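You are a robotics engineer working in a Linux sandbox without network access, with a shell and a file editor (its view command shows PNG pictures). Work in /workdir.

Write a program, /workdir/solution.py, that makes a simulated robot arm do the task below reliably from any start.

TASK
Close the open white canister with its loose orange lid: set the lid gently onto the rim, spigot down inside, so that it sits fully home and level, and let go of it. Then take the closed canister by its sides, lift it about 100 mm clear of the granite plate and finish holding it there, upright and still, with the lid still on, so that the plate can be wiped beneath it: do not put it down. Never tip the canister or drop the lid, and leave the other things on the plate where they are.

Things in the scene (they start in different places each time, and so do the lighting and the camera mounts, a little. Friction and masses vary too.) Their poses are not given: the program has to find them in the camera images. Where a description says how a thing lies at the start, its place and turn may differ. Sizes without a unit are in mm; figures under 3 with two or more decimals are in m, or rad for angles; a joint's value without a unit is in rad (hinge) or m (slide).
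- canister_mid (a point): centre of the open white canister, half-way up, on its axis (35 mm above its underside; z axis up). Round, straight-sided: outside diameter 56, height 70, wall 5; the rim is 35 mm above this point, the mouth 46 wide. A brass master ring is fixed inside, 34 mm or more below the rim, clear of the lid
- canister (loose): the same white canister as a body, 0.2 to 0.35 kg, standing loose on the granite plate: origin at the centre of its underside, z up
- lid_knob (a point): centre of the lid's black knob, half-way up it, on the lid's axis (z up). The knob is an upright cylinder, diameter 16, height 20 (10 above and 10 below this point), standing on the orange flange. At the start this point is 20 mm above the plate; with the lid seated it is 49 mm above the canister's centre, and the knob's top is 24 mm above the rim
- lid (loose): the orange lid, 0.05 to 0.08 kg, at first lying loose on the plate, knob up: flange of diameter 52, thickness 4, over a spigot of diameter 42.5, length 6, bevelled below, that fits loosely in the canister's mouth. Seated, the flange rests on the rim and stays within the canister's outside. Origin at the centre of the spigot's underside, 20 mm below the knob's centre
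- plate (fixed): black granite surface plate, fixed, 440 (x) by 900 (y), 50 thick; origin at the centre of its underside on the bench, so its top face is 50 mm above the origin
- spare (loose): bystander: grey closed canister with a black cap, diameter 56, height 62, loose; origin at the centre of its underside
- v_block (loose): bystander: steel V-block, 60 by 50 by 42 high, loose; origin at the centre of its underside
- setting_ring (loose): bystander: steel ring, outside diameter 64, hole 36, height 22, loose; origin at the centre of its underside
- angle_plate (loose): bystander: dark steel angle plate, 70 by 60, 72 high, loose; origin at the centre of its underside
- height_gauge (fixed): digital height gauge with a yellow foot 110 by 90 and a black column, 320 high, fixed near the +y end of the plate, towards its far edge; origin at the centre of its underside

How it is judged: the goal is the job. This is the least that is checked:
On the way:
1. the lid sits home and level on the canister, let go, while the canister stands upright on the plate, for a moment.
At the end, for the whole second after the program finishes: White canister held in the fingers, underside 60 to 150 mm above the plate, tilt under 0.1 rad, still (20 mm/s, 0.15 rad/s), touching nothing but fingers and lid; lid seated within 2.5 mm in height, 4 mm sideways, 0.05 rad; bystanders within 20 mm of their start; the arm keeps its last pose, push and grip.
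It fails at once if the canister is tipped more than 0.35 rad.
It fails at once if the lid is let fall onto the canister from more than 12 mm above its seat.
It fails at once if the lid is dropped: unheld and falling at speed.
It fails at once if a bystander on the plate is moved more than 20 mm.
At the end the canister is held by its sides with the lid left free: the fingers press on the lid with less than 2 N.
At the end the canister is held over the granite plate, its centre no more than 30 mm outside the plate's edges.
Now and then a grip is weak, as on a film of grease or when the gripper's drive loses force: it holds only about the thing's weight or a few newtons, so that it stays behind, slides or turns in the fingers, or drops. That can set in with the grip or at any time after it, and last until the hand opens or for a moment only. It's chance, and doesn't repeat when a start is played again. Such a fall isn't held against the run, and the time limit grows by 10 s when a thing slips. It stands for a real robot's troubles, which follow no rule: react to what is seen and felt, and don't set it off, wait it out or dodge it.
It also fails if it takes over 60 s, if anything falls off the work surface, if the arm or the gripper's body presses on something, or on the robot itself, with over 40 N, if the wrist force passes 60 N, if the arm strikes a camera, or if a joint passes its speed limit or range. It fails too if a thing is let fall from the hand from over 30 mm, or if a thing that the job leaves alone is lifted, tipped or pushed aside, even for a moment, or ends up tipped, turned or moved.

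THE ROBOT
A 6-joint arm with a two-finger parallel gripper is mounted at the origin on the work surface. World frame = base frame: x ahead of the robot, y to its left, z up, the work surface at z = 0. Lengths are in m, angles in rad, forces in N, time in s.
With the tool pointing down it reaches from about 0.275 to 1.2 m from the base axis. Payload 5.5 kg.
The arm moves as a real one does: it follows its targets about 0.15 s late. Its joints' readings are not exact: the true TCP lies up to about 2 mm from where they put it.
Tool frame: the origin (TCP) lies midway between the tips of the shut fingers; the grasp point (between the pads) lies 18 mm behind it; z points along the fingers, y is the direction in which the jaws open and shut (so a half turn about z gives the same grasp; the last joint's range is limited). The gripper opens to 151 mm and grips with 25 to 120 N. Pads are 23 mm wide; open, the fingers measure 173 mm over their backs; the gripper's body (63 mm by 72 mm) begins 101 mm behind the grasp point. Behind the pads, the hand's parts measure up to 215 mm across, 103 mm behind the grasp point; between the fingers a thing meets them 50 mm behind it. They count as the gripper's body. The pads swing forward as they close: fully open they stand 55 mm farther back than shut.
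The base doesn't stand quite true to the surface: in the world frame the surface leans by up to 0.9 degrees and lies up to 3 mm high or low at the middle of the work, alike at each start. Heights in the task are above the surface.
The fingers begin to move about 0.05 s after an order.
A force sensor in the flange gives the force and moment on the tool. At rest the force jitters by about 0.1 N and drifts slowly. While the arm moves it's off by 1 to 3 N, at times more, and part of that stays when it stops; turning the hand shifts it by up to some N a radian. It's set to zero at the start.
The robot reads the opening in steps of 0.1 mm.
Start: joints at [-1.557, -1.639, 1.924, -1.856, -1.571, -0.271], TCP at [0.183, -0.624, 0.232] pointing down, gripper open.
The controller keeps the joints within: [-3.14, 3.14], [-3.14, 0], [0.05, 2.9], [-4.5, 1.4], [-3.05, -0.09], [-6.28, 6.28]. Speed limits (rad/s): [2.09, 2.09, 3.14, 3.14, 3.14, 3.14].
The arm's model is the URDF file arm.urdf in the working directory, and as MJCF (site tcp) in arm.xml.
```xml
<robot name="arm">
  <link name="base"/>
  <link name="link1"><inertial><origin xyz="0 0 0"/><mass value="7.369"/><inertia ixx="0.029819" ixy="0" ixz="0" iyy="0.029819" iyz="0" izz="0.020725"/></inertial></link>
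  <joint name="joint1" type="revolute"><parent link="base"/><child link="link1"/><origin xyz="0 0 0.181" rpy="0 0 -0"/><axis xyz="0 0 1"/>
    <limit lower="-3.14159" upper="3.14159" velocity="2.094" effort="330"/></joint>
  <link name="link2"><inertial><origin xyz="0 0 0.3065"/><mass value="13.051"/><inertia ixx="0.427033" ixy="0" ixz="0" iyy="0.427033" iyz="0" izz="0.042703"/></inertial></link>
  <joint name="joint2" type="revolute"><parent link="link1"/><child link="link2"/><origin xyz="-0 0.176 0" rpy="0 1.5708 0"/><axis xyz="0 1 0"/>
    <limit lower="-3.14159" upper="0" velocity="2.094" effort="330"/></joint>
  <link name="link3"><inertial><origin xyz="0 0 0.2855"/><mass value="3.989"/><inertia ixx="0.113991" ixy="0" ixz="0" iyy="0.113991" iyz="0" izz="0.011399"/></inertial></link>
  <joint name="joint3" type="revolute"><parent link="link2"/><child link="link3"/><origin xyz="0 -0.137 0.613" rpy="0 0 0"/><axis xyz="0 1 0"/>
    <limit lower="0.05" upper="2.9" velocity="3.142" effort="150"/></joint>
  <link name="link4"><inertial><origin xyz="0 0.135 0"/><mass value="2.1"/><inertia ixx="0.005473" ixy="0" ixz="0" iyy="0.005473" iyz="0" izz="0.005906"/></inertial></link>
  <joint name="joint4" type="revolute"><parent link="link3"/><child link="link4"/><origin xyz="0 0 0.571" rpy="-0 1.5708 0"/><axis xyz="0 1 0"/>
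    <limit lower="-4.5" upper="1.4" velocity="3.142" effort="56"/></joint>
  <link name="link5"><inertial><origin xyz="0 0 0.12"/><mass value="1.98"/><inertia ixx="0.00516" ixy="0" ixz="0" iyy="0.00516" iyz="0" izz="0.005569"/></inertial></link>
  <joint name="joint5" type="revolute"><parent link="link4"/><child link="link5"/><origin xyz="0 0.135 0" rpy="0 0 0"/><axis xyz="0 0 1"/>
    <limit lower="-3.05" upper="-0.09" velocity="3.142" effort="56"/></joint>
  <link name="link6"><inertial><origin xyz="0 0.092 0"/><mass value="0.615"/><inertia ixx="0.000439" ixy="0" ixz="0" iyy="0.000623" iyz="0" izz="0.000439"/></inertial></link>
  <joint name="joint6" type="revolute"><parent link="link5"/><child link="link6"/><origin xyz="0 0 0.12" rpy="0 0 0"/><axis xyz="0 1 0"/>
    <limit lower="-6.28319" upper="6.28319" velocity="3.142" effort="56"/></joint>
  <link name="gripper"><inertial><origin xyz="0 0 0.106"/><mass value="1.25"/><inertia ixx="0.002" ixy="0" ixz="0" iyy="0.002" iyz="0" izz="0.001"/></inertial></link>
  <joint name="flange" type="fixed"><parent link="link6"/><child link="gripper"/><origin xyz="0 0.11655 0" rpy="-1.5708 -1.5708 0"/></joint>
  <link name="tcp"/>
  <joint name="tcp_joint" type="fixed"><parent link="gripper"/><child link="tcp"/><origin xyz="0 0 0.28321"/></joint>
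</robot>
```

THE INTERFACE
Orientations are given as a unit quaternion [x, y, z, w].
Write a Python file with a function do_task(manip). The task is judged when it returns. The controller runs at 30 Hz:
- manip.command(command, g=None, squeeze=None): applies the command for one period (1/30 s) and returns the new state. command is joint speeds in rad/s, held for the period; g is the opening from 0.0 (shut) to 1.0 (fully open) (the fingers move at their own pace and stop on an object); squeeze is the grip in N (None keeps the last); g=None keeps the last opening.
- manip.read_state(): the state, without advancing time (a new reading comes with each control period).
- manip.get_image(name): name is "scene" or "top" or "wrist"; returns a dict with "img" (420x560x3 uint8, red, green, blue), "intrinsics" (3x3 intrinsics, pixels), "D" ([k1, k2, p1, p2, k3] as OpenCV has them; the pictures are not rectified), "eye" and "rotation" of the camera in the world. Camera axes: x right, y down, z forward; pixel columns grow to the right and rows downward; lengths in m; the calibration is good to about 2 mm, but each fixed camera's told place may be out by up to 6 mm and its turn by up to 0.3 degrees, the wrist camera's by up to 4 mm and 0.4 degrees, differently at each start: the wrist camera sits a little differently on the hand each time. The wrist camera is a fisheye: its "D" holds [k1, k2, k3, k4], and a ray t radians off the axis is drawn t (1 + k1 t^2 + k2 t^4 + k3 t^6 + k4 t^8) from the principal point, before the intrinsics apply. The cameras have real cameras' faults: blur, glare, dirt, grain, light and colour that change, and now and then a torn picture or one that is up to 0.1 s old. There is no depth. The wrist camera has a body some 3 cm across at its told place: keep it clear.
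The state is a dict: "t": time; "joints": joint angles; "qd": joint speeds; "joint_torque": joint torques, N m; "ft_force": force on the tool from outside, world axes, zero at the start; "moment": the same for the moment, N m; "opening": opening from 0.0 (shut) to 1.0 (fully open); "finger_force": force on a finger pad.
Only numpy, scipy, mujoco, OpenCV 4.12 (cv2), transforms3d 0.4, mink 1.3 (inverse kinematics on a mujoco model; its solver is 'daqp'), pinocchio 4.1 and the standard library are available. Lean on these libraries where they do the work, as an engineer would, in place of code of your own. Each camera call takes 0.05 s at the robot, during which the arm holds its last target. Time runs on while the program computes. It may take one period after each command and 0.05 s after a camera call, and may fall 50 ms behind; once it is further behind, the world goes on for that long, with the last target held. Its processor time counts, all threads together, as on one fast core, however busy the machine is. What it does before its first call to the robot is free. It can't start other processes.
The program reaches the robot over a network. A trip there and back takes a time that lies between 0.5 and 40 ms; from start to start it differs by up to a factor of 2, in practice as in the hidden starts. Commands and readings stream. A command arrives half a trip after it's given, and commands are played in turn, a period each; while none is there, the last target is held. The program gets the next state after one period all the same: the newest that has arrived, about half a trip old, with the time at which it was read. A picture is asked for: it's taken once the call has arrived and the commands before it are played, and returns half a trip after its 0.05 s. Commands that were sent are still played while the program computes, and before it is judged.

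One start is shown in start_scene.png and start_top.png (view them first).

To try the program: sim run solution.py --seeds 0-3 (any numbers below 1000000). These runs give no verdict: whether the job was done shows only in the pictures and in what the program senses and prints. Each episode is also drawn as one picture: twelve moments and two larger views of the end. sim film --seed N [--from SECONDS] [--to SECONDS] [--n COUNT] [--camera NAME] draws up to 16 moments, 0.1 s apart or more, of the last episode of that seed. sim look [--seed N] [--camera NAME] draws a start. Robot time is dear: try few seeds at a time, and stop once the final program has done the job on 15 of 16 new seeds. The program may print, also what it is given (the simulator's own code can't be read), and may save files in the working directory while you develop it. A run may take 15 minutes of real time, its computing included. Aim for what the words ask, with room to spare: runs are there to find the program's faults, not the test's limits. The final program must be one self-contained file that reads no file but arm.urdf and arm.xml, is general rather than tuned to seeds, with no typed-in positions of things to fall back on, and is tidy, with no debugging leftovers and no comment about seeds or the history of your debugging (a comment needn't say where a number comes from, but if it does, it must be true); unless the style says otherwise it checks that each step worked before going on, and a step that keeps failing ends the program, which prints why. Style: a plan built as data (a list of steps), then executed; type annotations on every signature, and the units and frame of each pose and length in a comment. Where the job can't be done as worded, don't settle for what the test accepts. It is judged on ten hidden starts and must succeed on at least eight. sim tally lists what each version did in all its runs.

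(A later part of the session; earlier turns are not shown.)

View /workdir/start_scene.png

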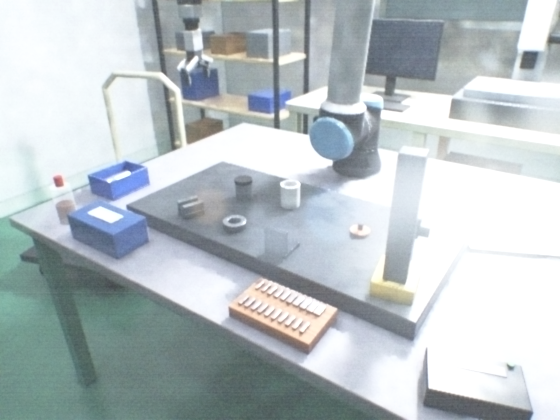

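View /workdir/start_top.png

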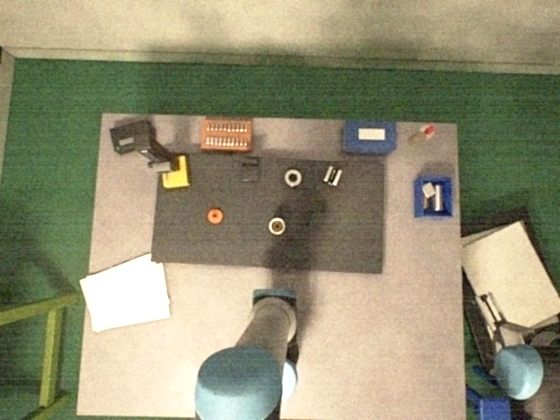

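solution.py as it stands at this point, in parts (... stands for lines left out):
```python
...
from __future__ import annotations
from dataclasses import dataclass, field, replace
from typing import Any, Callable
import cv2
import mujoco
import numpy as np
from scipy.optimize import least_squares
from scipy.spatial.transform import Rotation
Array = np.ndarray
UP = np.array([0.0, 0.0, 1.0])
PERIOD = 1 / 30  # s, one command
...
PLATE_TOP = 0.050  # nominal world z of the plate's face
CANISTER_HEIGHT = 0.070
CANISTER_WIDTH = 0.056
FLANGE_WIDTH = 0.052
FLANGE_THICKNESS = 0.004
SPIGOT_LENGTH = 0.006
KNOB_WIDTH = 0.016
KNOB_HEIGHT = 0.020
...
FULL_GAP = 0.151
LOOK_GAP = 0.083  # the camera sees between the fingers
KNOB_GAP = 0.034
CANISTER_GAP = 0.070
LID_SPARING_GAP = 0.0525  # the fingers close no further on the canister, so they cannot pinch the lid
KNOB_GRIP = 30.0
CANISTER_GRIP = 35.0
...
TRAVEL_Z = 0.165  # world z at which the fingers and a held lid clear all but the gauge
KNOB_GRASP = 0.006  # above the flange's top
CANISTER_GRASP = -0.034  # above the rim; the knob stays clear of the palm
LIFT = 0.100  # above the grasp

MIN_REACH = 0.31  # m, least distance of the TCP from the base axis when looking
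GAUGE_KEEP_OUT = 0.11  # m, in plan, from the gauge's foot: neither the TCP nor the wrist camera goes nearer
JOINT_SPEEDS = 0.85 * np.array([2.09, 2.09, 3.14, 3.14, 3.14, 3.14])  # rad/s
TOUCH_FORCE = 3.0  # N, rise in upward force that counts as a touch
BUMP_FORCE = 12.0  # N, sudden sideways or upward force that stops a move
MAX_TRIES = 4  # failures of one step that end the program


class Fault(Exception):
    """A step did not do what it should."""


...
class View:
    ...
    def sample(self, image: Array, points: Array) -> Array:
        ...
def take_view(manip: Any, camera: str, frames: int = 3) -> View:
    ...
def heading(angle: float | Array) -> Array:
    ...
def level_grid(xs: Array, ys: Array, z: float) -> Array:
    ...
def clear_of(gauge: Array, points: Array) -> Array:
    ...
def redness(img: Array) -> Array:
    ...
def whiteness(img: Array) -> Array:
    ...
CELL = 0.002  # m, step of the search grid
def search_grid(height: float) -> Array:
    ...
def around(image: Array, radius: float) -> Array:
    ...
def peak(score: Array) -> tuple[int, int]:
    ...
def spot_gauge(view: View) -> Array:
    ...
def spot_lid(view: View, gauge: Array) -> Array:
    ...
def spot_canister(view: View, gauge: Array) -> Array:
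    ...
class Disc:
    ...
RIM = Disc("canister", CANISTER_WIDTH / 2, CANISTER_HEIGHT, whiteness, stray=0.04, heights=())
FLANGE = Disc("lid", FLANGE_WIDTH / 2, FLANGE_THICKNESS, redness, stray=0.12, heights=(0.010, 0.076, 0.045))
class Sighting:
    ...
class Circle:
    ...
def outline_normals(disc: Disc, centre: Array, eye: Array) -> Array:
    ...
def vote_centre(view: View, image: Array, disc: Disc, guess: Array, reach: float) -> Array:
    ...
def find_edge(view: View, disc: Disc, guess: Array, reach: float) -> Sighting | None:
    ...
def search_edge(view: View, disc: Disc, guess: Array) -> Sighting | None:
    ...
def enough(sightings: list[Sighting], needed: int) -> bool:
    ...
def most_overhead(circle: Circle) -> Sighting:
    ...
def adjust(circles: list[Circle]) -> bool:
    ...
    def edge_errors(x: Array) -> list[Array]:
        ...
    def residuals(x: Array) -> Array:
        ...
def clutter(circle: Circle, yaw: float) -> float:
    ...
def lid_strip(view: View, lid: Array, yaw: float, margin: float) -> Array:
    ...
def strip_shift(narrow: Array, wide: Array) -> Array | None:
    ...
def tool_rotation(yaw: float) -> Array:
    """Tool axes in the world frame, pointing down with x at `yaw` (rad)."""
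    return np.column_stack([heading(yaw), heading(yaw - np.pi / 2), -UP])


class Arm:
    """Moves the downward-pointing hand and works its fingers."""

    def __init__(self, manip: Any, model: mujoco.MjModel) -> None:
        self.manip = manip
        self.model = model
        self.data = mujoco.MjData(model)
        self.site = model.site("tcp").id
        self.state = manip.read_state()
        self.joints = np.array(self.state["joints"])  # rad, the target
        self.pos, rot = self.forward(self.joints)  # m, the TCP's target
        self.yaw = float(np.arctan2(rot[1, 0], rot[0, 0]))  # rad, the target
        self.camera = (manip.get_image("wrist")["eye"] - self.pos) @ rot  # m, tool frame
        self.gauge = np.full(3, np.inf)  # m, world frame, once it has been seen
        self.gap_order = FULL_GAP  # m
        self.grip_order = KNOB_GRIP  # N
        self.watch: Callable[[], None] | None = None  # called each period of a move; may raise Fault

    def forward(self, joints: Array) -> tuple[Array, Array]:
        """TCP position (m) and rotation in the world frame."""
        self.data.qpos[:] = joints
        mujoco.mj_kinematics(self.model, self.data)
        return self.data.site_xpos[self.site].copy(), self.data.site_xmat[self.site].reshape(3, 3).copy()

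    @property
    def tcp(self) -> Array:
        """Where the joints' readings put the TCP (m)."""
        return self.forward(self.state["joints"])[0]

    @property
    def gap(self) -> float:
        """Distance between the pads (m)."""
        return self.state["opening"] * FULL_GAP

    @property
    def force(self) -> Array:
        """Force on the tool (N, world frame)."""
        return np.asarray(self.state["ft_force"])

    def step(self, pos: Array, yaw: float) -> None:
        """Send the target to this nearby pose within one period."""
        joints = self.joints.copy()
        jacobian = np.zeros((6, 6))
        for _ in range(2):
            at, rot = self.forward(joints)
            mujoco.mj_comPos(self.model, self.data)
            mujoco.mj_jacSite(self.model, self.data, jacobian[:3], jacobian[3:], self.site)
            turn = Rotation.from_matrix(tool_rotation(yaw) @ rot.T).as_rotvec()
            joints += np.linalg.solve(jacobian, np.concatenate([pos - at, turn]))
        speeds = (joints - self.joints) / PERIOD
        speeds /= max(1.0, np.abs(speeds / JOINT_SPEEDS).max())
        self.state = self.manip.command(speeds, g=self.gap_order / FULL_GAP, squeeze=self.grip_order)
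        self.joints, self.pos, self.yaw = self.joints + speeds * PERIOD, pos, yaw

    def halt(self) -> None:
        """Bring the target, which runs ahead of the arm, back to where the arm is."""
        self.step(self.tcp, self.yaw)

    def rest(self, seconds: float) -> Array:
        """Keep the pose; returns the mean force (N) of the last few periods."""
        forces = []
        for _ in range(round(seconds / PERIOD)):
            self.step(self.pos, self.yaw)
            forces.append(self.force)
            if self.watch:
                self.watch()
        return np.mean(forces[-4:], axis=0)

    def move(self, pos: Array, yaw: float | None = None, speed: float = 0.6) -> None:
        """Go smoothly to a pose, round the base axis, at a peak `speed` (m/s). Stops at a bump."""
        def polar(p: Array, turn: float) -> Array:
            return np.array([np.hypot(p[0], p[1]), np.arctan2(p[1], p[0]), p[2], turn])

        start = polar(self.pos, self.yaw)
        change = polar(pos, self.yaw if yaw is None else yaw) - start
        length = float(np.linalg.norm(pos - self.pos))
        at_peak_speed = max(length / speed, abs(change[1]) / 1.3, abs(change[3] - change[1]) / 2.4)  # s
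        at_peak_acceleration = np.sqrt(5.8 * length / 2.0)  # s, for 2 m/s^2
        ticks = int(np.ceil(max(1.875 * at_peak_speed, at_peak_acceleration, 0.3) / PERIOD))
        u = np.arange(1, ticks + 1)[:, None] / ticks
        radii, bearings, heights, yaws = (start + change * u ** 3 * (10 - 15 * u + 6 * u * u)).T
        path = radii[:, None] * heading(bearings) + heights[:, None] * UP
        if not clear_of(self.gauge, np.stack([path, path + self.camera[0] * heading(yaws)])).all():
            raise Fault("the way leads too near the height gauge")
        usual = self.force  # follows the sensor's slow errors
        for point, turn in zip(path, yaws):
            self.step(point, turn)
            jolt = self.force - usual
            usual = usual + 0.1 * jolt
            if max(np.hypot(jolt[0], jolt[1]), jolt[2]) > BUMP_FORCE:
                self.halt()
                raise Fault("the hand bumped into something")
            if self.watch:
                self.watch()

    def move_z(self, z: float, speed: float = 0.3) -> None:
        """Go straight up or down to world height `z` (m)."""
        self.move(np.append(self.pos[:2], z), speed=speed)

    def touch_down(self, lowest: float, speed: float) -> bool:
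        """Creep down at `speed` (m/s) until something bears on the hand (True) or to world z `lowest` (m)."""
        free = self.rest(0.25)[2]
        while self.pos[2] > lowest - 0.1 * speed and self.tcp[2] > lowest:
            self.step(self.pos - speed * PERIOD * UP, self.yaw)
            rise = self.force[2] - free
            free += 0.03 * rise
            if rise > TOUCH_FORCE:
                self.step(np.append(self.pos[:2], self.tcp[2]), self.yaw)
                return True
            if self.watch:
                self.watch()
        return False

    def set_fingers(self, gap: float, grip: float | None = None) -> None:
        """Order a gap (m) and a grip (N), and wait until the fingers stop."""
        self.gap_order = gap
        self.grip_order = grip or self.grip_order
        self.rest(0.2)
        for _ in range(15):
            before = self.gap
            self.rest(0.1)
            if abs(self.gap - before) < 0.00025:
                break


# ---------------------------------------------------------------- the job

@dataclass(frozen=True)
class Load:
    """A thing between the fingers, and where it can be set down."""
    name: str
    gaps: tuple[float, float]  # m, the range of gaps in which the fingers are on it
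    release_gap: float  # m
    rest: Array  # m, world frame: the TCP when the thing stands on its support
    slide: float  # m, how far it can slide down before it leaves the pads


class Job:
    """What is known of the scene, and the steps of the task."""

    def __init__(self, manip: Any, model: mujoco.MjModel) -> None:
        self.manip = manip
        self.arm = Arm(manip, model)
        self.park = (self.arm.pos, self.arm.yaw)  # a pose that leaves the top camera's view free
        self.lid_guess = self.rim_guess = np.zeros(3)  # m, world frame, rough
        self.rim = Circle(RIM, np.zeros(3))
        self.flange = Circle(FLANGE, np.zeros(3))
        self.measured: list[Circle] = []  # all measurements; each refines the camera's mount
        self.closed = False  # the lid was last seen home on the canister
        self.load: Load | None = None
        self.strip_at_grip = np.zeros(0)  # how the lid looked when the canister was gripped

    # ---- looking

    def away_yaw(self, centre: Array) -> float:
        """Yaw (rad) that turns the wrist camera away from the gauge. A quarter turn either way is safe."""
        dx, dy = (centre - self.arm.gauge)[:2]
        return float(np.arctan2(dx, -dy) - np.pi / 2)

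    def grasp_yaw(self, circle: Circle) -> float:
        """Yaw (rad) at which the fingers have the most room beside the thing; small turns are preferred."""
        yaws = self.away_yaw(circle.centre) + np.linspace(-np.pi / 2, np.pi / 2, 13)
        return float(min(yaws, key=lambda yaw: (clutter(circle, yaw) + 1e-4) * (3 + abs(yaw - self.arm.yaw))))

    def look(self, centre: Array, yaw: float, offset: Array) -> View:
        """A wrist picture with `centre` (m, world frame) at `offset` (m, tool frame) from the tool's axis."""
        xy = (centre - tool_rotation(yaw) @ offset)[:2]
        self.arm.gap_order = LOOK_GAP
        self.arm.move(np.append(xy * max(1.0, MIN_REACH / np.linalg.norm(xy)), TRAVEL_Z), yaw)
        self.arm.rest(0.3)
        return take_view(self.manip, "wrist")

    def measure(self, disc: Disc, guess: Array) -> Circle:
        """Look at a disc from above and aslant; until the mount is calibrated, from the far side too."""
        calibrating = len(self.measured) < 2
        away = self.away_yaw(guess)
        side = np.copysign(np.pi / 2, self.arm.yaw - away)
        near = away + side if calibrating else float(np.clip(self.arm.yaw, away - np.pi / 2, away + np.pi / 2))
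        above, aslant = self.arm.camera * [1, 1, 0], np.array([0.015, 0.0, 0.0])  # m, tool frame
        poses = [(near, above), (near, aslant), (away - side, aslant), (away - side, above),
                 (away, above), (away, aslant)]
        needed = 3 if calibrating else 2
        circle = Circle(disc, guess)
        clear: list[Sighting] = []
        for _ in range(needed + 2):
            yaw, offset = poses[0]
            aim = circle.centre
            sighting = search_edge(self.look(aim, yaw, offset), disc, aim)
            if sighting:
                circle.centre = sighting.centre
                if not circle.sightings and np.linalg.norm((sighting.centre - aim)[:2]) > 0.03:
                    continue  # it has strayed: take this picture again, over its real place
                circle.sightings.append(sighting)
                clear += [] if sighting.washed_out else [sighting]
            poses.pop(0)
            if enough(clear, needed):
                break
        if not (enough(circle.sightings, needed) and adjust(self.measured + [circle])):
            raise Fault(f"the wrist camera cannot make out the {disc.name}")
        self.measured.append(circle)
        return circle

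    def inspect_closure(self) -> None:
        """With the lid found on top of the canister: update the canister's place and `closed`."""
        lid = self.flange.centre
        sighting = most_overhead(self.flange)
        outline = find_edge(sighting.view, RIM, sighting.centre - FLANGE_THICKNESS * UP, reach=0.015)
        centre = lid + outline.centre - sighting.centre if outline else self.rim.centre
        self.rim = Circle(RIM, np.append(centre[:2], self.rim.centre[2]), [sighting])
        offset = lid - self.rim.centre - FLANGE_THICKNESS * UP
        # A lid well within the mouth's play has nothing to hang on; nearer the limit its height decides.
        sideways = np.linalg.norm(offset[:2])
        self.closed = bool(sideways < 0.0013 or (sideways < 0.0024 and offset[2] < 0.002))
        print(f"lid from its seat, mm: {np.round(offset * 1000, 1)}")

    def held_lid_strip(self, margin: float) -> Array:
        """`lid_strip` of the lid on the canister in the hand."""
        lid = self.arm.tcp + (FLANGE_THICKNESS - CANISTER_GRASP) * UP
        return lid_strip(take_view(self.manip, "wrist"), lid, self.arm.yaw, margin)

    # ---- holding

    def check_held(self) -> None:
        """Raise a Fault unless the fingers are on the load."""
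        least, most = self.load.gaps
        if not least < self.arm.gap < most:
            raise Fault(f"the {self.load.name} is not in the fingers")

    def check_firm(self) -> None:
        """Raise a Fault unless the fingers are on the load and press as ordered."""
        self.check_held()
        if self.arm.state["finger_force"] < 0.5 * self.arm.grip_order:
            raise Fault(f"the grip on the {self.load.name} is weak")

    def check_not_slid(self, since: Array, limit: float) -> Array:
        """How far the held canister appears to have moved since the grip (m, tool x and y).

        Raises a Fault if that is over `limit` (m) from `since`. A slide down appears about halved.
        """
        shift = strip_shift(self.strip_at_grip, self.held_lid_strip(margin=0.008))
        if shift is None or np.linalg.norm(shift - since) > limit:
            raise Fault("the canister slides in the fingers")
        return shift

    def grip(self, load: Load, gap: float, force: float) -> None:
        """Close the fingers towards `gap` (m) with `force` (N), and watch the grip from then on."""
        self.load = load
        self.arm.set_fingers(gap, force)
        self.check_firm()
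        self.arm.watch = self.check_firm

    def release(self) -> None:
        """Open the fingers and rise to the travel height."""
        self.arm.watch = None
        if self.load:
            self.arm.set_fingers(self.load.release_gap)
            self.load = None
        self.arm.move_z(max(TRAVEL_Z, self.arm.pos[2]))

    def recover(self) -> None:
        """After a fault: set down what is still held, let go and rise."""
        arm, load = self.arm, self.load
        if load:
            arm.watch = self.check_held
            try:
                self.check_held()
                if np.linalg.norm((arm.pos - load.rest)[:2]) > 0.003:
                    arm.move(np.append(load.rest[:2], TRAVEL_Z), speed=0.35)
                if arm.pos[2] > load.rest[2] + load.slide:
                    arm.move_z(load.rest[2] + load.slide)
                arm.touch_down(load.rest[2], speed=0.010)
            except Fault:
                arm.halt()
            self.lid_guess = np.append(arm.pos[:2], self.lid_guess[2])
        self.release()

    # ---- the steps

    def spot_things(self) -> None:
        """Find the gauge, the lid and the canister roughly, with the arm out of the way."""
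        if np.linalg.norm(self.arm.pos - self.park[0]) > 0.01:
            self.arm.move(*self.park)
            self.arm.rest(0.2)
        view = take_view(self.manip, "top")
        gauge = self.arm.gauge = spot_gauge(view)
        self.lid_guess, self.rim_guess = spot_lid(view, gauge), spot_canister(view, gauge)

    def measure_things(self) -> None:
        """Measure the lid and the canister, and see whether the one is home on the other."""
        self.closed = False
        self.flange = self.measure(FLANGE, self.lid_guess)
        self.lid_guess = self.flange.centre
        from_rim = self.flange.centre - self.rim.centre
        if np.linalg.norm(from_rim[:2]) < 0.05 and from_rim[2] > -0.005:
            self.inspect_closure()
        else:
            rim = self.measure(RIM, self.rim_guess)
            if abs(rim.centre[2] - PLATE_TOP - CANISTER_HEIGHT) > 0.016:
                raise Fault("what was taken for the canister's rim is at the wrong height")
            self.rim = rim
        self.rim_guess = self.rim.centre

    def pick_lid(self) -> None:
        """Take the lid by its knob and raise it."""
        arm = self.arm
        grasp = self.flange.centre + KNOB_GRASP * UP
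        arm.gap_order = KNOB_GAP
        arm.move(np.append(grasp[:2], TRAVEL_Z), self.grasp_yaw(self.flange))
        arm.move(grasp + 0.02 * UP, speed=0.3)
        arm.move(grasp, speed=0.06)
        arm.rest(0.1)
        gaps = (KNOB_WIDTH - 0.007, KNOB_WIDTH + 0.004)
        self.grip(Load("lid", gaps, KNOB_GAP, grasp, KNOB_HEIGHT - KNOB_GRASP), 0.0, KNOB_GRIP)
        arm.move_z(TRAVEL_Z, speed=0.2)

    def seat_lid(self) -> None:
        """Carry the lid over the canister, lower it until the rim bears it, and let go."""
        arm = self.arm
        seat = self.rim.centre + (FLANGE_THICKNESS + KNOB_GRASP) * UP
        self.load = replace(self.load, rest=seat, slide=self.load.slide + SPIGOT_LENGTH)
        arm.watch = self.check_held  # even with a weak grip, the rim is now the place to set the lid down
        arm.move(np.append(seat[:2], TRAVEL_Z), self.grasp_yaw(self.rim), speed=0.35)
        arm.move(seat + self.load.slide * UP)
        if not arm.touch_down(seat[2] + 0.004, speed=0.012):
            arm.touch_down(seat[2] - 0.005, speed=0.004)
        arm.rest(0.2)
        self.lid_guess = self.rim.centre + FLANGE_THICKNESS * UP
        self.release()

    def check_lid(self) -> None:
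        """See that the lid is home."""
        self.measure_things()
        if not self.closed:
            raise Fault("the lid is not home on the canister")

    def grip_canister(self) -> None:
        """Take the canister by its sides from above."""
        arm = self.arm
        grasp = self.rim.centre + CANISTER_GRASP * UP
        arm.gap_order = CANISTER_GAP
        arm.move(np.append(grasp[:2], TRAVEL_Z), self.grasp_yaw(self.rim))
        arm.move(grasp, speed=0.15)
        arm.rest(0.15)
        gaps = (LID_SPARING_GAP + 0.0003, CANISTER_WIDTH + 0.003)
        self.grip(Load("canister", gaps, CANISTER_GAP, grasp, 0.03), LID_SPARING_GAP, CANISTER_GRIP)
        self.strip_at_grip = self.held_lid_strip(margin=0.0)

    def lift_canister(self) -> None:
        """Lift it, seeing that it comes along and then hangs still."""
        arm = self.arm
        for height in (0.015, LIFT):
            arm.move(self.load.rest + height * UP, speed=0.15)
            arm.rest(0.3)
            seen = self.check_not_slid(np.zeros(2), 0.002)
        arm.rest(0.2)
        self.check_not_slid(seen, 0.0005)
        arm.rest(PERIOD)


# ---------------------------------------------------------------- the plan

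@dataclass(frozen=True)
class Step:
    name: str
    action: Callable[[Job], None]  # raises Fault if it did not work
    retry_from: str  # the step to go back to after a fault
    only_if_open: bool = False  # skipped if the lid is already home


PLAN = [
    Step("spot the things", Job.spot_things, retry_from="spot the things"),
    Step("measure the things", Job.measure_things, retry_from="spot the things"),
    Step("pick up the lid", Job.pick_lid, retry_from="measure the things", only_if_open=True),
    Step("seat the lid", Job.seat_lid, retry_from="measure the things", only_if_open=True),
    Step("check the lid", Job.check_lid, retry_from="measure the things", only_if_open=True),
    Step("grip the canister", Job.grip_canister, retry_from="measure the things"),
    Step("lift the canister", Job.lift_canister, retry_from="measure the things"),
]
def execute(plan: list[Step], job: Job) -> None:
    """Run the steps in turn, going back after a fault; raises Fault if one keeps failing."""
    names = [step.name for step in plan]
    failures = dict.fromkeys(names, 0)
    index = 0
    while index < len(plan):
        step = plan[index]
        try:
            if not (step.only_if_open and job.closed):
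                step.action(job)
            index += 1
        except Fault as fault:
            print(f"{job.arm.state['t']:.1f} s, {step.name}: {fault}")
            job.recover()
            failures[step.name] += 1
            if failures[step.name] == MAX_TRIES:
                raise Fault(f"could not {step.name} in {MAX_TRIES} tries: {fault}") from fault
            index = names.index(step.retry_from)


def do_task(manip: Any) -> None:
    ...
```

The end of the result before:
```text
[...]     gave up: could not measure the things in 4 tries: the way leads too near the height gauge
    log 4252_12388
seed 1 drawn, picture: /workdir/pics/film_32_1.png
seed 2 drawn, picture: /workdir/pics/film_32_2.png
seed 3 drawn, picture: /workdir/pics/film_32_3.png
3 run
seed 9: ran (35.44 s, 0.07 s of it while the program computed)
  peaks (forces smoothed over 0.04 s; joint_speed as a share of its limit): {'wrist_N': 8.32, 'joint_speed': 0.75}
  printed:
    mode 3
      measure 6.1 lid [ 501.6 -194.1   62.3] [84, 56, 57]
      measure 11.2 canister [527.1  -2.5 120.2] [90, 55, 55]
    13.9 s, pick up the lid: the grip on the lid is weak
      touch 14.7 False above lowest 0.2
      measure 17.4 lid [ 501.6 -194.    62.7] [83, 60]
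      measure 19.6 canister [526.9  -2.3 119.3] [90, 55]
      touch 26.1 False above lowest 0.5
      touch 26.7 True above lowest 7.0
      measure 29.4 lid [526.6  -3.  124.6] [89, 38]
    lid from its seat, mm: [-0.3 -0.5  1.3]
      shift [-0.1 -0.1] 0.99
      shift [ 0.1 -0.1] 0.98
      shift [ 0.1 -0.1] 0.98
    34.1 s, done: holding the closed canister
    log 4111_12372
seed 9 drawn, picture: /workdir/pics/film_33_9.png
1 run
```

```bash
cd /workdir; cat > dev/edit4.py <<'E'
s=open('solution.py').read()
def rep(a,b):
    global s
    assert s.count(a)==1,a
    s=s.replace(a,b)
a=s.index("    def measure(self");b=s.index("        circle = Circle(disc, guess)")
s=s[:a]+'''    def viewpoints(self, centre: Array, calibrating: bool) -> list[tuple[float, Array]]:
        """Yaws (rad) and offsets (m, tool frame) for `look`, the most useful first."""
        away = self.away_yaw(centre)
        side = np.copysign(np.pi / 2, self.arm.yaw - away)
        near = away + side  # looking from above then puts the hand beside the thing, not towards the gauge
        if not calibrating and np.linalg.norm((centre - self.arm.gauge)[:2]) > 0.3:
            near = float(np.clip(self.arm.yaw, away - np.pi / 2, away + np.pi / 2))
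        above, aslant = self.arm.camera * [1, 1, 0], np.array([0.015, 0.0, 0.0])
        return [(near, above), (near, aslant), (away - side, aslant), (away - side, above), (away, aslant)]

    def measure(self, disc: Disc, guess: Array) -> Circle:
        """Look at a disc from above and aslant; until the mount is calibrated, from the far side too."""
        calibrating = len(self.measured) < 2
        needed = 3 if calibrating else 2
        poses = self.viewpoints(guess, calibrating)
'''+s[b:]
a=s.index("    def recover(");b=s.index("    # ---- the steps")
s=s[:a]+'''    def recover(self) -> bool:
        """After a fault: set down what is still held, let go and rise. True if a load was set down."""
        arm, load = self.arm, self.load
        set_down = False
        if load:
            arm.watch = self.check_held
            try:
                self.check_held()
                if np.linalg.norm((arm.pos - load.rest)[:2]) > 0.003:
                    arm.move(np.append(load.rest[:2], TRAVEL_Z), speed=0.35)
                if arm.pos[2] > load.rest[2] + load.slide:
                    arm.move_z(load.rest[2] + load.slide)
                arm.touch_down(load.rest[2], speed=0.010)
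                set_down = True
            except Fault:
                arm.halt()
            self.lid_guess = np.append(arm.pos[:2], self.lid_guess[2])
        self.release()
        return set_down

'''+s[b:]
rep('''    only_if_open: bool = False  # skipped if the lid is already home
''','''    only_if_open: bool = False  # skipped if the lid is already home
    regrip: bool = False  # simply repeated if the load could be set down where it came from
''')
rep('''Job.pick_lid, retry_from="measure the things", only_if_open=True)''','''Job.pick_lid, retry_from="measure the things", only_if_open=True, regrip=True)''')
rep("            job.recover()\n","            set_down = job.recover()\n")
rep("            index = names.index(step.retry_from)","            if not (step.regrip and set_down):\n                index = names.index(step.retry_from)")
rep("MAX_TRIES = 4","MAX_TRIES = 5")
open('solution.py','w').write(s)
E
python3 dev/edit4.py
cat > dev/mc.py <<'E'
import sys;sys.path.insert(0,'.')
import solution as S
from solution import *
rng=np.random.default_rng(0);m=mujoco.MjModel.from_xml_path('arm.xml')
q0=np.array([-1.557,-1.639,1.924,-1.856,-1.571,-0.271])
class M:
    def __init__(s):s.q=q0.copy();s.Q=[];s.v=0
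    def read_state(s):return dict(joints=s.q.copy(),ft_force=np.zeros(3),opening=.5,t=0)
    def command(s,c,g=None,squeeze=None):s.q=s.q+c*PERIOD;s.Q.append(s.q);s.v=max(s.v,abs(c/JOINT_SPEEDS).max());return s.read_state()
    def get_image(s,n):return dict(eye=np.array([0.22513,-0.71404,0.4555]))
S.take_view=lambda *a:None
bad=0;Q=[];V=[];N=150
for k in range(N):
    c=np.array([rng.uniform(.45,.6),rng.uniform(-.06,.06),0]);g=c+[.1,.35,.08]
    while True:
        o=[c+[rng.uniform(-.17,.1),rng.uniform(-.3,.25),.1] for _ in range(2)]
        if all(np.linalg.norm((p-g)[:2])>.165 and np.hypot(*p[:2])>.36 for p in o) and np.linalg.norm(o[0]-o[1])>.1:break
    mm=M();j=Job(mm,m);j.arm.gauge=g;j.arm.rest=lambda s:0
    try:
        for p,cal in ((o[0],1),(o[1],1),(o[0],None),(o[1],None),(o[1],0),(o[0],0),(o[1],0)):
            if cal is None: j.arm.move(np.append(p[:2],TRAVEL_Z),j.away_yaw(p)+rng.uniform(-1.57,1.57))
            else:
                for y,off in j.viewpoints(p,cal)[:rng.integers(2+cal,5+cal)]: j.look(p,y,off)
    except Fault as f: bad+=1;print(f,g[:2].round(2),np.round(o,2)[:,:2].tolist(),p[:2].round(2),cal)
    Q+=mm.Q;V.append(mm.v)
print(bad,N,np.min(Q,0),np.max(Q,0),max(V))
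E
python3 dev/mc.py
```

```text
0 150 [-1.55710898 -2.35320507  1.70016586 -1.98392702 -1.5708     -1.03098731] [ 0.50358611 -1.32267429  2.44262368 -1.66021978 -1.57079265  4.49653058] 1.0
```

```bash
cd /workdir; python3 - <<'E'
s=open('solution.py').read()
a='self.grip(Load("canister", gaps, CANISTER_GAP, grasp, 0.03), LID_SPARING_GAP, CANISTER_GRIP)'
assert a in s
s=s.replace(a,'self.grip(Load("canister", gaps, CANISTER_GAP, grasp, -CANISTER_GRASP), LID_SPARING_GAP, CANISTER_GRIP)')
open('solution.py','w').write(s)
E
sed -n '1,62p;330,760p' solution.py; awk 'length>120' solution.py; cat solution.py dev/wrap.py dev/inject.py > dev/runi.py; sim run dev/runi.py --seeds 3
```

```text
"""Close the white canister with its orange lid, then lift it and hold it.

The top camera finds the things roughly. The wrist camera then measures the
canister's rim and the lid's flange from several sides, which also calibrates
its own mount. The lid is seated by feel, and every grip is watched for slip.

Units are m, rad, N and s. Poses are in the world (base) frame unless a comment
says otherwise. The tool always points down, so a hand pose is a TCP position
and a yaw: the heading of the tool's x axis, on which side the wrist camera sits.
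"""
from __future__ import annotations

from dataclasses import dataclass, field, replace
from typing import Any, Callable

import cv2
import mujoco
import numpy as np
from scipy.optimize import least_squares
from scipy.spatial.transform import Rotation

Array = np.ndarray
UP = np.array([0.0, 0.0, 1.0])
PERIOD = 1 / 30  # s, one command

# Sizes of the things, m.
PLATE_TOP = 0.050  # nominal world z of the plate's face
CANISTER_HEIGHT = 0.070
CANISTER_WIDTH = 0.056
FLANGE_WIDTH = 0.052
FLANGE_THICKNESS = 0.004
SPIGOT_LENGTH = 0.006
KNOB_WIDTH = 0.016
KNOB_HEIGHT = 0.020

# The hand: gaps between the pads in m, grips in N.
FULL_GAP = 0.151
LOOK_GAP = 0.083  # the camera sees between the fingers
KNOB_GAP = 0.034
CANISTER_GAP = 0.070
LID_SPARING_GAP = 0.0525  # the fingers close no further on the canister, so they cannot pinch the lid
KNOB_GRIP = 30.0
CANISTER_GRIP = 35.0

# Heights of the TCP, m.
TRAVEL_Z = 0.165  # world z at which the fingers and a held lid clear all but the gauge
KNOB_GRASP = 0.006  # above the flange's top
CANISTER_GRASP = -0.034  # above the rim; the knob stays clear of the palm
LIFT = 0.100  # above the grasp

MIN_REACH = 0.31  # m, least distance of the TCP from the base axis when looking
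GAUGE_KEEP_OUT = 0.11  # m, in plan, from the gauge's foot: neither the TCP nor the wrist camera goes nearer
JOINT_SPEEDS = 0.85 * np.array([2.09, 2.09, 3.14, 3.14, 3.14, 3.14])  # rad/s
TOUCH_FORCE = 3.0  # N, rise in upward force that counts as a touch
BUMP_FORCE = 12.0  # N, sudden sideways or upward force that stops a move
MAX_TRIES = 5  # failures of one step that end the program


class Fault(Exception):
    """A step did not do what it should."""


    for side in (yaw, yaw + np.pi):
        patch = view.sample(green, base + lanes @ tool_rotation(side).T)
        patch = cv2.GaussianBlur(np.log(patch + 10), (0, 0), 1.0)
        total += float((np.hypot(*np.gradient(patch)) ** 2).mean())
    return total


def lid_strip(view: View, lid: Array, yaw: float, margin: float) -> Array:
    """Fine detail of the strip of the lid that shows between the fingers, 0.5 mm a cell.

    `lid` is the flange's centre (m, world frame); `margin` (m) widens the strip all round.
    """
    xs = np.arange(-0.020 - margin, 0.032 + margin, 0.0005)  # m, tool frame
    ys = np.arange(-0.014 - margin, 0.014 + margin, 0.0005)
    detail = cv2.GaussianBlur(view.img, (0, 0), 1.0) - cv2.GaussianBlur(view.img, (0, 0), 3.0)
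    return view.sample(detail, lid + level_grid(xs, ys, 0.0) @ tool_rotation(yaw).T)


def strip_shift(narrow: Array, wide: Array) -> Array | None:
    """Where (m, tool x and y) a strip is found in a wider one, from its middle; None if it is not."""
    match = cv2.matchTemplate(wide, narrow, cv2.TM_CCOEFF_NORMED)
    if match.max() < 0.5:
        return None
    fine = cv2.resize(match, None, fx=5, fy=5, interpolation=cv2.INTER_CUBIC)
    return (np.array(peak(fine)) - (np.array(fine.shape) - 1) / 2) * 0.0001


# ---------------------------------------------------------------- motion

def tool_rotation(yaw: float) -> Array:
    """Tool axes in the world frame, pointing down with x at `yaw` (rad)."""
    return np.column_stack([heading(yaw), heading(yaw - np.pi / 2), -UP])


class Arm:
    """Moves the downward-pointing hand and works its fingers."""

    def __init__(self, manip: Any, model: mujoco.MjModel) -> None:
        self.manip = manip
        self.model = model
        self.data = mujoco.MjData(model)
        self.site = model.site("tcp").id
        self.state = manip.read_state()
        self.joints = np.array(self.state["joints"])  # rad, the target
        self.pos, rot = self.forward(self.joints)  # m, the TCP's target
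        self.yaw = float(np.arctan2(rot[1, 0], rot[0, 0]))  # rad, the target
        self.camera = (manip.get_image("wrist")["eye"] - self.pos) @ rot  # m, tool frame
        self.gauge = np.full(3, np.inf)  # m, world frame, once it has been seen
        self.gap_order = FULL_GAP  # m
        self.grip_order = KNOB_GRIP  # N
        self.watch: Callable[[], None] | None = None  # called each period of a move; may raise Fault

    def forward(self, joints: Array) -> tuple[Array, Array]:
        """TCP position (m) and rotation in the world frame."""
        self.data.qpos[:] = joints
        mujoco.mj_kinematics(self.model, self.data)
        return self.data.site_xpos[self.site].copy(), self.data.site_xmat[self.site].reshape(3, 3).copy()

    @property
    def tcp(self) -> Array:
        """Where the joints' readings put the TCP (m)."""
        return self.forward(self.state["joints"])[0]

    @property
    def gap(self) -> float:
        """Distance between the pads (m)."""
        return self.state["opening"] * FULL_GAP

    @property
    def force(self) -> Array:
        """Force on the tool (N, world frame)."""
        return np.asarray(self.state["ft_force"])

    def step(self, pos: Array, yaw: float) -> None:
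        """Send the target to this nearby pose within one period."""
        joints = self.joints.copy()
        jacobian = np.zeros((6, 6))
        for _ in range(2):
            at, rot = self.forward(joints)
            mujoco.mj_comPos(self.model, self.data)
            mujoco.mj_jacSite(self.model, self.data, jacobian[:3], jacobian[3:], self.site)
            turn = Rotation.from_matrix(tool_rotation(yaw) @ rot.T).as_rotvec()
            joints += np.linalg.solve(jacobian, np.concatenate([pos - at, turn]))
        speeds = (joints - self.joints) / PERIOD
        speeds /= max(1.0, np.abs(speeds / JOINT_SPEEDS).max())
        self.state = self.manip.command(speeds, g=self.gap_order / FULL_GAP, squeeze=self.grip_order)
        self.joints, self.pos, self.yaw = self.joints + speeds * PERIOD, pos, yaw

    def halt(self) -> None:
        """Bring the target, which runs ahead of the arm, back to where the arm is."""
        self.step(self.tcp, self.yaw)

    def rest(self, seconds: float) -> Array:
        """Keep the pose; returns the mean force (N) of the last few periods."""
        forces = []
        for _ in range(round(seconds / PERIOD)):
            self.step(self.pos, self.yaw)
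            forces.append(self.force)
            if self.watch:
                self.watch()
        return np.mean(forces[-4:], axis=0)

    def move(self, pos: Array, yaw: float | None = None, speed: float = 0.6) -> None:
        """Go smoothly to a pose, round the base axis, at a peak `speed` (m/s). Stops at a bump."""
        def polar(p: Array, turn: float) -> Array:
            return np.array([np.hypot(p[0], p[1]), np.arctan2(p[1], p[0]), p[2], turn])

        start = polar(self.pos, self.yaw)
        change = polar(pos, self.yaw if yaw is None else yaw) - start
        length = float(np.linalg.norm(pos - self.pos))
        at_peak_speed = max(length / speed, abs(change[1]) / 1.3, abs(change[3] - change[1]) / 2.4)  # s
        at_peak_acceleration = np.sqrt(5.8 * length / 2.0)  # s, for 2 m/s^2
        ticks = int(np.ceil(max(1.875 * at_peak_speed, at_peak_acceleration, 0.3) / PERIOD))
        u = np.arange(1, ticks + 1)[:, None] / ticks
        radii, bearings, heights, yaws = (start + change * u ** 3 * (10 - 15 * u + 6 * u * u)).T
        path = radii[:, None] * heading(bearings) + heights[:, None] * UP
        if not clear_of(self.gauge, np.stack([path, path + self.camera[0] * heading(yaws)])).all():
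            raise Fault("the way leads too near the height gauge")
        usual = self.force  # follows the sensor's slow errors
        for point, turn in zip(path, yaws):
            self.step(point, turn)
            jolt = self.force - usual
            usual = usual + 0.1 * jolt
            if max(np.hypot(jolt[0], jolt[1]), jolt[2]) > BUMP_FORCE:
                self.halt()
                raise Fault("the hand bumped into something")
            if self.watch:
                self.watch()

    def move_z(self, z: float, speed: float = 0.3) -> None:
        """Go straight up or down to world height `z` (m)."""
        self.move(np.append(self.pos[:2], z), speed=speed)

    def touch_down(self, lowest: float, speed: float) -> bool:
        """Creep down at `speed` (m/s) until something bears on the hand (True) or to world z `lowest` (m)."""
        free = self.rest(0.25)[2]
        while self.pos[2] > lowest - 0.1 * speed and self.tcp[2] > lowest:
            self.step(self.pos - speed * PERIOD * UP, self.yaw)
            rise = self.force[2] - free
            free += 0.03 * rise
            if rise > TOUCH_FORCE:
                self.step(np.append(self.pos[:2], self.tcp[2]), self.yaw)
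                return True
            if self.watch:
                self.watch()
        return False

    def set_fingers(self, gap: float, grip: float | None = None) -> None:
        """Order a gap (m) and a grip (N), and wait until the fingers stop."""
        self.gap_order = gap
        self.grip_order = grip or self.grip_order
        self.rest(0.2)
        for _ in range(15):
            before = self.gap
            self.rest(0.1)
            if abs(self.gap - before) < 0.00025:
                break


# ---------------------------------------------------------------- the job

@dataclass(frozen=True)
class Load:
    """A thing between the fingers, and where it can be set down."""
    name: str
    gaps: tuple[float, float]  # m, the range of gaps in which the fingers are on it
    release_gap: float  # m
    rest: Array  # m, world frame: the TCP when the thing stands on its support
    slide: float  # m, how far it can slide down before it leaves the pads


class Job:
    """What is known of the scene, and the steps of the task."""

    def __init__(self, manip: Any, model: mujoco.MjModel) -> None:
        self.manip = manip
        self.arm = Arm(manip, model)
        self.park = (self.arm.pos, self.arm.yaw)  # a pose that leaves the top camera's view free
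        self.lid_guess = self.rim_guess = np.zeros(3)  # m, world frame, rough
        self.rim = Circle(RIM, np.zeros(3))
        self.flange = Circle(FLANGE, np.zeros(3))
        self.measured: list[Circle] = []  # all measurements; each refines the camera's mount
        self.closed = False  # the lid was last seen home on the canister
        self.load: Load | None = None
        self.strip_at_grip = np.zeros(0)  # how the lid looked when the canister was gripped

    # ---- looking

    def away_yaw(self, centre: Array) -> float:
        """Yaw (rad) that turns the wrist camera away from the gauge. A quarter turn either way is safe."""
        dx, dy = (centre - self.arm.gauge)[:2]
        return float(np.arctan2(dx, -dy) - np.pi / 2)

    def grasp_yaw(self, circle: Circle) -> float:
        """Yaw (rad) at which the fingers have the most room beside the thing; small turns are preferred."""
        yaws = self.away_yaw(circle.centre) + np.linspace(-np.pi / 2, np.pi / 2, 13)
        return float(min(yaws, key=lambda yaw: (clutter(circle, yaw) + 1e-4) * (3 + abs(yaw - self.arm.yaw))))

    def look(self, centre: Array, yaw: float, offset: Array) -> View:
        """A wrist picture with `centre` (m, world frame) at `offset` (m, tool frame) from the tool's axis."""
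        xy = (centre - tool_rotation(yaw) @ offset)[:2]
        self.arm.gap_order = LOOK_GAP
        self.arm.move(np.append(xy * max(1.0, MIN_REACH / np.linalg.norm(xy)), TRAVEL_Z), yaw)
        self.arm.rest(0.3)
        return take_view(self.manip, "wrist")

    def viewpoints(self, centre: Array, calibrating: bool) -> list[tuple[float, Array]]:
        """Yaws (rad) and offsets (m, tool frame) for `look`, the most useful first."""
        away = self.away_yaw(centre)
        side = np.copysign(np.pi / 2, self.arm.yaw - away)
        near = away + side  # looking from above then puts the hand beside the thing, not towards the gauge
        if not calibrating and np.linalg.norm((centre - self.arm.gauge)[:2]) > 0.3:
            near = float(np.clip(self.arm.yaw, away - np.pi / 2, away + np.pi / 2))
        above, aslant = self.arm.camera * [1, 1, 0], np.array([0.015, 0.0, 0.0])
        return [(near, above), (near, aslant), (away - side, aslant), (away - side, above), (away, aslant)]

    def measure(self, disc: Disc, guess: Array) -> Circle:
        """Look at a disc from above and aslant; until the mount is calibrated, from the far side too."""
        calibrating = len(self.measured) < 2
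        needed = 3 if calibrating else 2
        poses = self.viewpoints(guess, calibrating)
        circle = Circle(disc, guess)
        clear: list[Sighting] = []
        for _ in range(needed + 2):
            yaw, offset = poses[0]
            aim = circle.centre
            sighting = search_edge(self.look(aim, yaw, offset), disc, aim)
            if sighting:
                circle.centre = sighting.centre
                if not circle.sightings and np.linalg.norm((sighting.centre - aim)[:2]) > 0.03:
                    continue  # it has strayed: take this picture again, over its real place
                circle.sightings.append(sighting)
                clear += [] if sighting.washed_out else [sighting]
            poses.pop(0)
            if enough(clear, needed):
                break
        if not (enough(circle.sightings, needed) and adjust(self.measured + [circle])):
            raise Fault(f"the wrist camera cannot make out the {disc.name}")
        self.measured.append(circle)
        return circle

    def inspect_closure(self) -> None:
        """With the lid found on top of the canister: update the canister's place and `closed`."""
        lid = self.flange.centre
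        sighting = most_overhead(self.flange)
        outline = find_edge(sighting.view, RIM, sighting.centre - FLANGE_THICKNESS * UP, reach=0.015)
        centre = lid + outline.centre - sighting.centre if outline else self.rim.centre
        self.rim = Circle(RIM, np.append(centre[:2], self.rim.centre[2]), [sighting])
        offset = lid - self.rim.centre - FLANGE_THICKNESS * UP
        # A lid well within the mouth's play has nothing to hang on; nearer the limit its height decides.
        sideways = np.linalg.norm(offset[:2])
        self.closed = bool(sideways < 0.0013 or (sideways < 0.0024 and offset[2] < 0.002))
        print(f"lid from its seat, mm: {np.round(offset * 1000, 1)}")

    def held_lid_strip(self, margin: float) -> Array:
        """`lid_strip` of the lid on the canister in the hand."""
        lid = self.arm.tcp + (FLANGE_THICKNESS - CANISTER_GRASP) * UP
        return lid_strip(take_view(self.manip, "wrist"), lid, self.arm.yaw, margin)

    # ---- holding

    def check_held(self) -> None:
        """Raise a Fault unless the fingers are on the load."""
        least, most = self.load.gaps
        if not least < self.arm.gap < most:
            raise Fault(f"the {self.load.name} is not in the fingers")

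    def check_firm(self) -> None:
        """Raise a Fault unless the fingers are on the load and press as ordered."""
        self.check_held()
        if self.arm.state["finger_force"] < 0.5 * self.arm.grip_order:
            raise Fault(f"the grip on the {self.load.name} is weak")

    def check_not_slid(self, since: Array, limit: float) -> Array:
        """How far the held canister appears to have moved since the grip (m, tool x and y).

        Raises a Fault if that is over `limit` (m) from `since`. A slide down appears about halved.
        """
        shift = strip_shift(self.strip_at_grip, self.held_lid_strip(margin=0.008))
        if shift is None or np.linalg.norm(shift - since) > limit:
            raise Fault("the canister slides in the fingers")
        return shift

    def grip(self, load: Load, gap: float, force: float) -> None:
        """Close the fingers towards `gap` (m) with `force` (N), and watch the grip from then on."""
        self.load = load
        self.arm.set_fingers(gap, force)
        self.check_firm()
        self.arm.watch = self.check_firm

    def release(self) -> None:
        """Open the fingers and rise to the travel height."""
        self.arm.watch = None
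        if self.load:
            self.arm.set_fingers(self.load.release_gap)
            self.load = None
        self.arm.move_z(max(TRAVEL_Z, self.arm.pos[2]))

    def recover(self) -> bool:
        """After a fault: set down what is still held, let go and rise. True if a load was set down."""
        arm, load = self.arm, self.load
        set_down = False
        if load:
            arm.watch = self.check_held
            try:
                self.check_held()
                if np.linalg.norm((arm.pos - load.rest)[:2]) > 0.003:
                    arm.move(np.append(load.rest[:2], TRAVEL_Z), speed=0.35)
                if arm.pos[2] > load.rest[2] + load.slide:
                    arm.move_z(load.rest[2] + load.slide)
                arm.touch_down(load.rest[2], speed=0.010)
                set_down = True
            except Fault:
                arm.halt()
            self.lid_guess = np.append(arm.pos[:2], self.lid_guess[2])
        self.release()
        return set_down

    # ---- the steps

    def spot_things(self) -> None:
        """Find the gauge, the lid and the canister roughly, with the arm out of the way."""
        if np.linalg.norm(self.arm.pos - self.park[0]) > 0.01:
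            self.arm.move(*self.park)
            self.arm.rest(0.2)
        view = take_view(self.manip, "top")
        gauge = self.arm.gauge = spot_gauge(view)
        self.lid_guess, self.rim_guess = spot_lid(view, gauge), spot_canister(view, gauge)

    def measure_things(self) -> None:
        """Measure the lid and the canister, and see whether the one is home on the other."""
        self.closed = False
        self.flange = self.measure(FLANGE, self.lid_guess)
        self.lid_guess = self.flange.centre
        from_rim = self.flange.centre - self.rim.centre
        if np.linalg.norm(from_rim[:2]) < 0.05 and from_rim[2] > -0.005:
            self.inspect_closure()
        else:
            rim = self.measure(RIM, self.rim_guess)
            if abs(rim.centre[2] - PLATE_TOP - CANISTER_HEIGHT) > 0.016:
                raise Fault("what was taken for the canister's rim is at the wrong height")
            self.rim = rim
        self.rim_guess = self.rim.centre

    def pick_lid(self) -> None:
        """Take the lid by its knob and raise it."""
        arm = self.arm
        grasp = self.flange.centre + KNOB_GRASP * UP
        arm.gap_order = KNOB_GAP
        arm.move(np.append(grasp[:2], TRAVEL_Z), self.grasp_yaw(self.flange))
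        arm.move(grasp + 0.02 * UP, speed=0.3)
        arm.move(grasp, speed=0.06)
        arm.rest(0.1)
        gaps = (KNOB_WIDTH - 0.007, KNOB_WIDTH + 0.004)
        self.grip(Load("lid", gaps, KNOB_GAP, grasp, KNOB_HEIGHT - KNOB_GRASP), 0.0, KNOB_GRIP)
        arm.move_z(TRAVEL_Z, speed=0.2)

    def seat_lid(self) -> None:
        """Carry the lid over the canister, lower it until the rim bears it, and let go."""
        arm = self.arm
        seat = self.rim.centre + (FLANGE_THICKNESS + KNOB_GRASP) * UP
        self.load = replace(self.load, rest=seat, slide=self.load.slide + SPIGOT_LENGTH)
        arm.watch = self.check_held  # even with a weak grip, the rim is now the place to set the lid down
        arm.move(np.append(seat[:2], TRAVEL_Z), self.grasp_yaw(self.rim), speed=0.35)
        arm.move(seat + self.load.slide * UP)
        if not arm.touch_down(seat[2] + 0.004, speed=0.012):
            arm.touch_down(seat[2] - 0.005, speed=0.004)
        arm.rest(0.2)
        self.lid_guess = self.rim.centre + FLANGE_THICKNESS * UP
        self.release()

    def check_lid(self) -> None:
        """See that the lid is home."""
        self.measure_things()
        if not self.closed:
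            raise Fault("the lid is not home on the canister")

    def grip_canister(self) -> None:
        """Take the canister by its sides from above."""
        arm = self.arm
        grasp = self.rim.centre + CANISTER_GRASP * UP
        arm.gap_order = CANISTER_GAP
        arm.move(np.append(grasp[:2], TRAVEL_Z), self.grasp_yaw(self.rim))
        arm.move(grasp, speed=0.15)
        arm.rest(0.15)
        gaps = (LID_SPARING_GAP + 0.0003, CANISTER_WIDTH + 0.003)
        self.grip(Load("canister", gaps, CANISTER_GAP, grasp, -CANISTER_GRASP), LID_SPARING_GAP, CANISTER_GRIP)
        self.strip_at_grip = self.held_lid_strip(margin=0.0)

    def lift_canister(self) -> None:
        """Lift it, seeing that it comes along and then hangs still."""
        arm = self.arm
        for height in (0.015, LIFT):
            arm.move(self.load.rest + height * UP, speed=0.15)
            arm.rest(0.3)
            seen = self.check_not_slid(np.zeros(2), 0.002)
        arm.rest(0.2)
        self.check_not_slid(seen, 0.0005)
        arm.rest(PERIOD)


# ---------------------------------------------------------------- the plan

@dataclass(frozen=True)
class Step:
    name: str
    action: Callable[[Job], None]  # raises Fault if it did not work
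    retry_from: str  # the step to go back to after a fault
    only_if_open: bool = False  # skipped if the lid is already home
    regrip: bool = False  # simply repeated if the load could be set down where it came from


PLAN = [
    Step("spot the things", Job.spot_things, retry_from="spot the things"),
    Step("measure the things", Job.measure_things, retry_from="spot the things"),
    Step("pick up the lid", Job.pick_lid, retry_from="measure the things", only_if_open=True, regrip=True),
    Step("seat the lid", Job.seat_lid, retry_from="measure the things", only_if_open=True),
    Step("check the lid", Job.check_lid, retry_from="measure the things", only_if_open=True),
    Step("grip the canister", Job.grip_canister, retry_from="measure the things"),
    Step("lift the canister", Job.lift_canister, retry_from="measure the things"),
]


def execute(plan: list[Step], job: Job) -> None:
    """Run the steps in turn, going back after a fault; raises Fault if one keeps failing."""
    names = [step.name for step in plan]
    failures = dict.fromkeys(names, 0)
    index = 0
    while index < len(plan):
        step = plan[index]
        try:
seed 3: ran (46.88 s, 0.13 s of it while the program computed)
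  peaks (forces smoothed over 0.04 s; joint_speed as a share of its limit): {'wrist_N': 11.4, 'joint_speed': 0.75}
  printed:
    mode 2
      measure 6.7 lid [542.   37.6  60.6] [89, 59, 62]
      measure 11.8 canister [615.2 134.3 120.3] [90, 55, 56]
      touch 19.3 False above lowest 0.5
      touch 20.3 True above lowest 5.5
      measure 23.1 lid [615.6 133.8 124.6] [81, 57]
    lid from its seat, mm: [ 0.2 -0.2  0.3]
      shift [ 0.1 -0.1] 0.99
      shift [-0.1 -0.1] 0.96
      shift [-0.1 -0.1] 0.96
    27.9 s, lift the canister: injected slide
      touch 32.2 True above lowest 0.5
    33.0 s, measure the things: injected blind
      measure 40.8 lid [615.9 133.6 123.8] [83, 47]
    lid from its seat, mm: [ 0.  -0.3 -0.5]
      shift [-0.1 -0.1] 0.99
      shift [-0.1 -0.1] 0.96
      shift [-0.1 -0.1] 0.96
    45.6 s, done: holding the closed canister
    log 4252_12388
seed 3 drawn, picture: /workdir/pics/film_34_3.png
1 run
```

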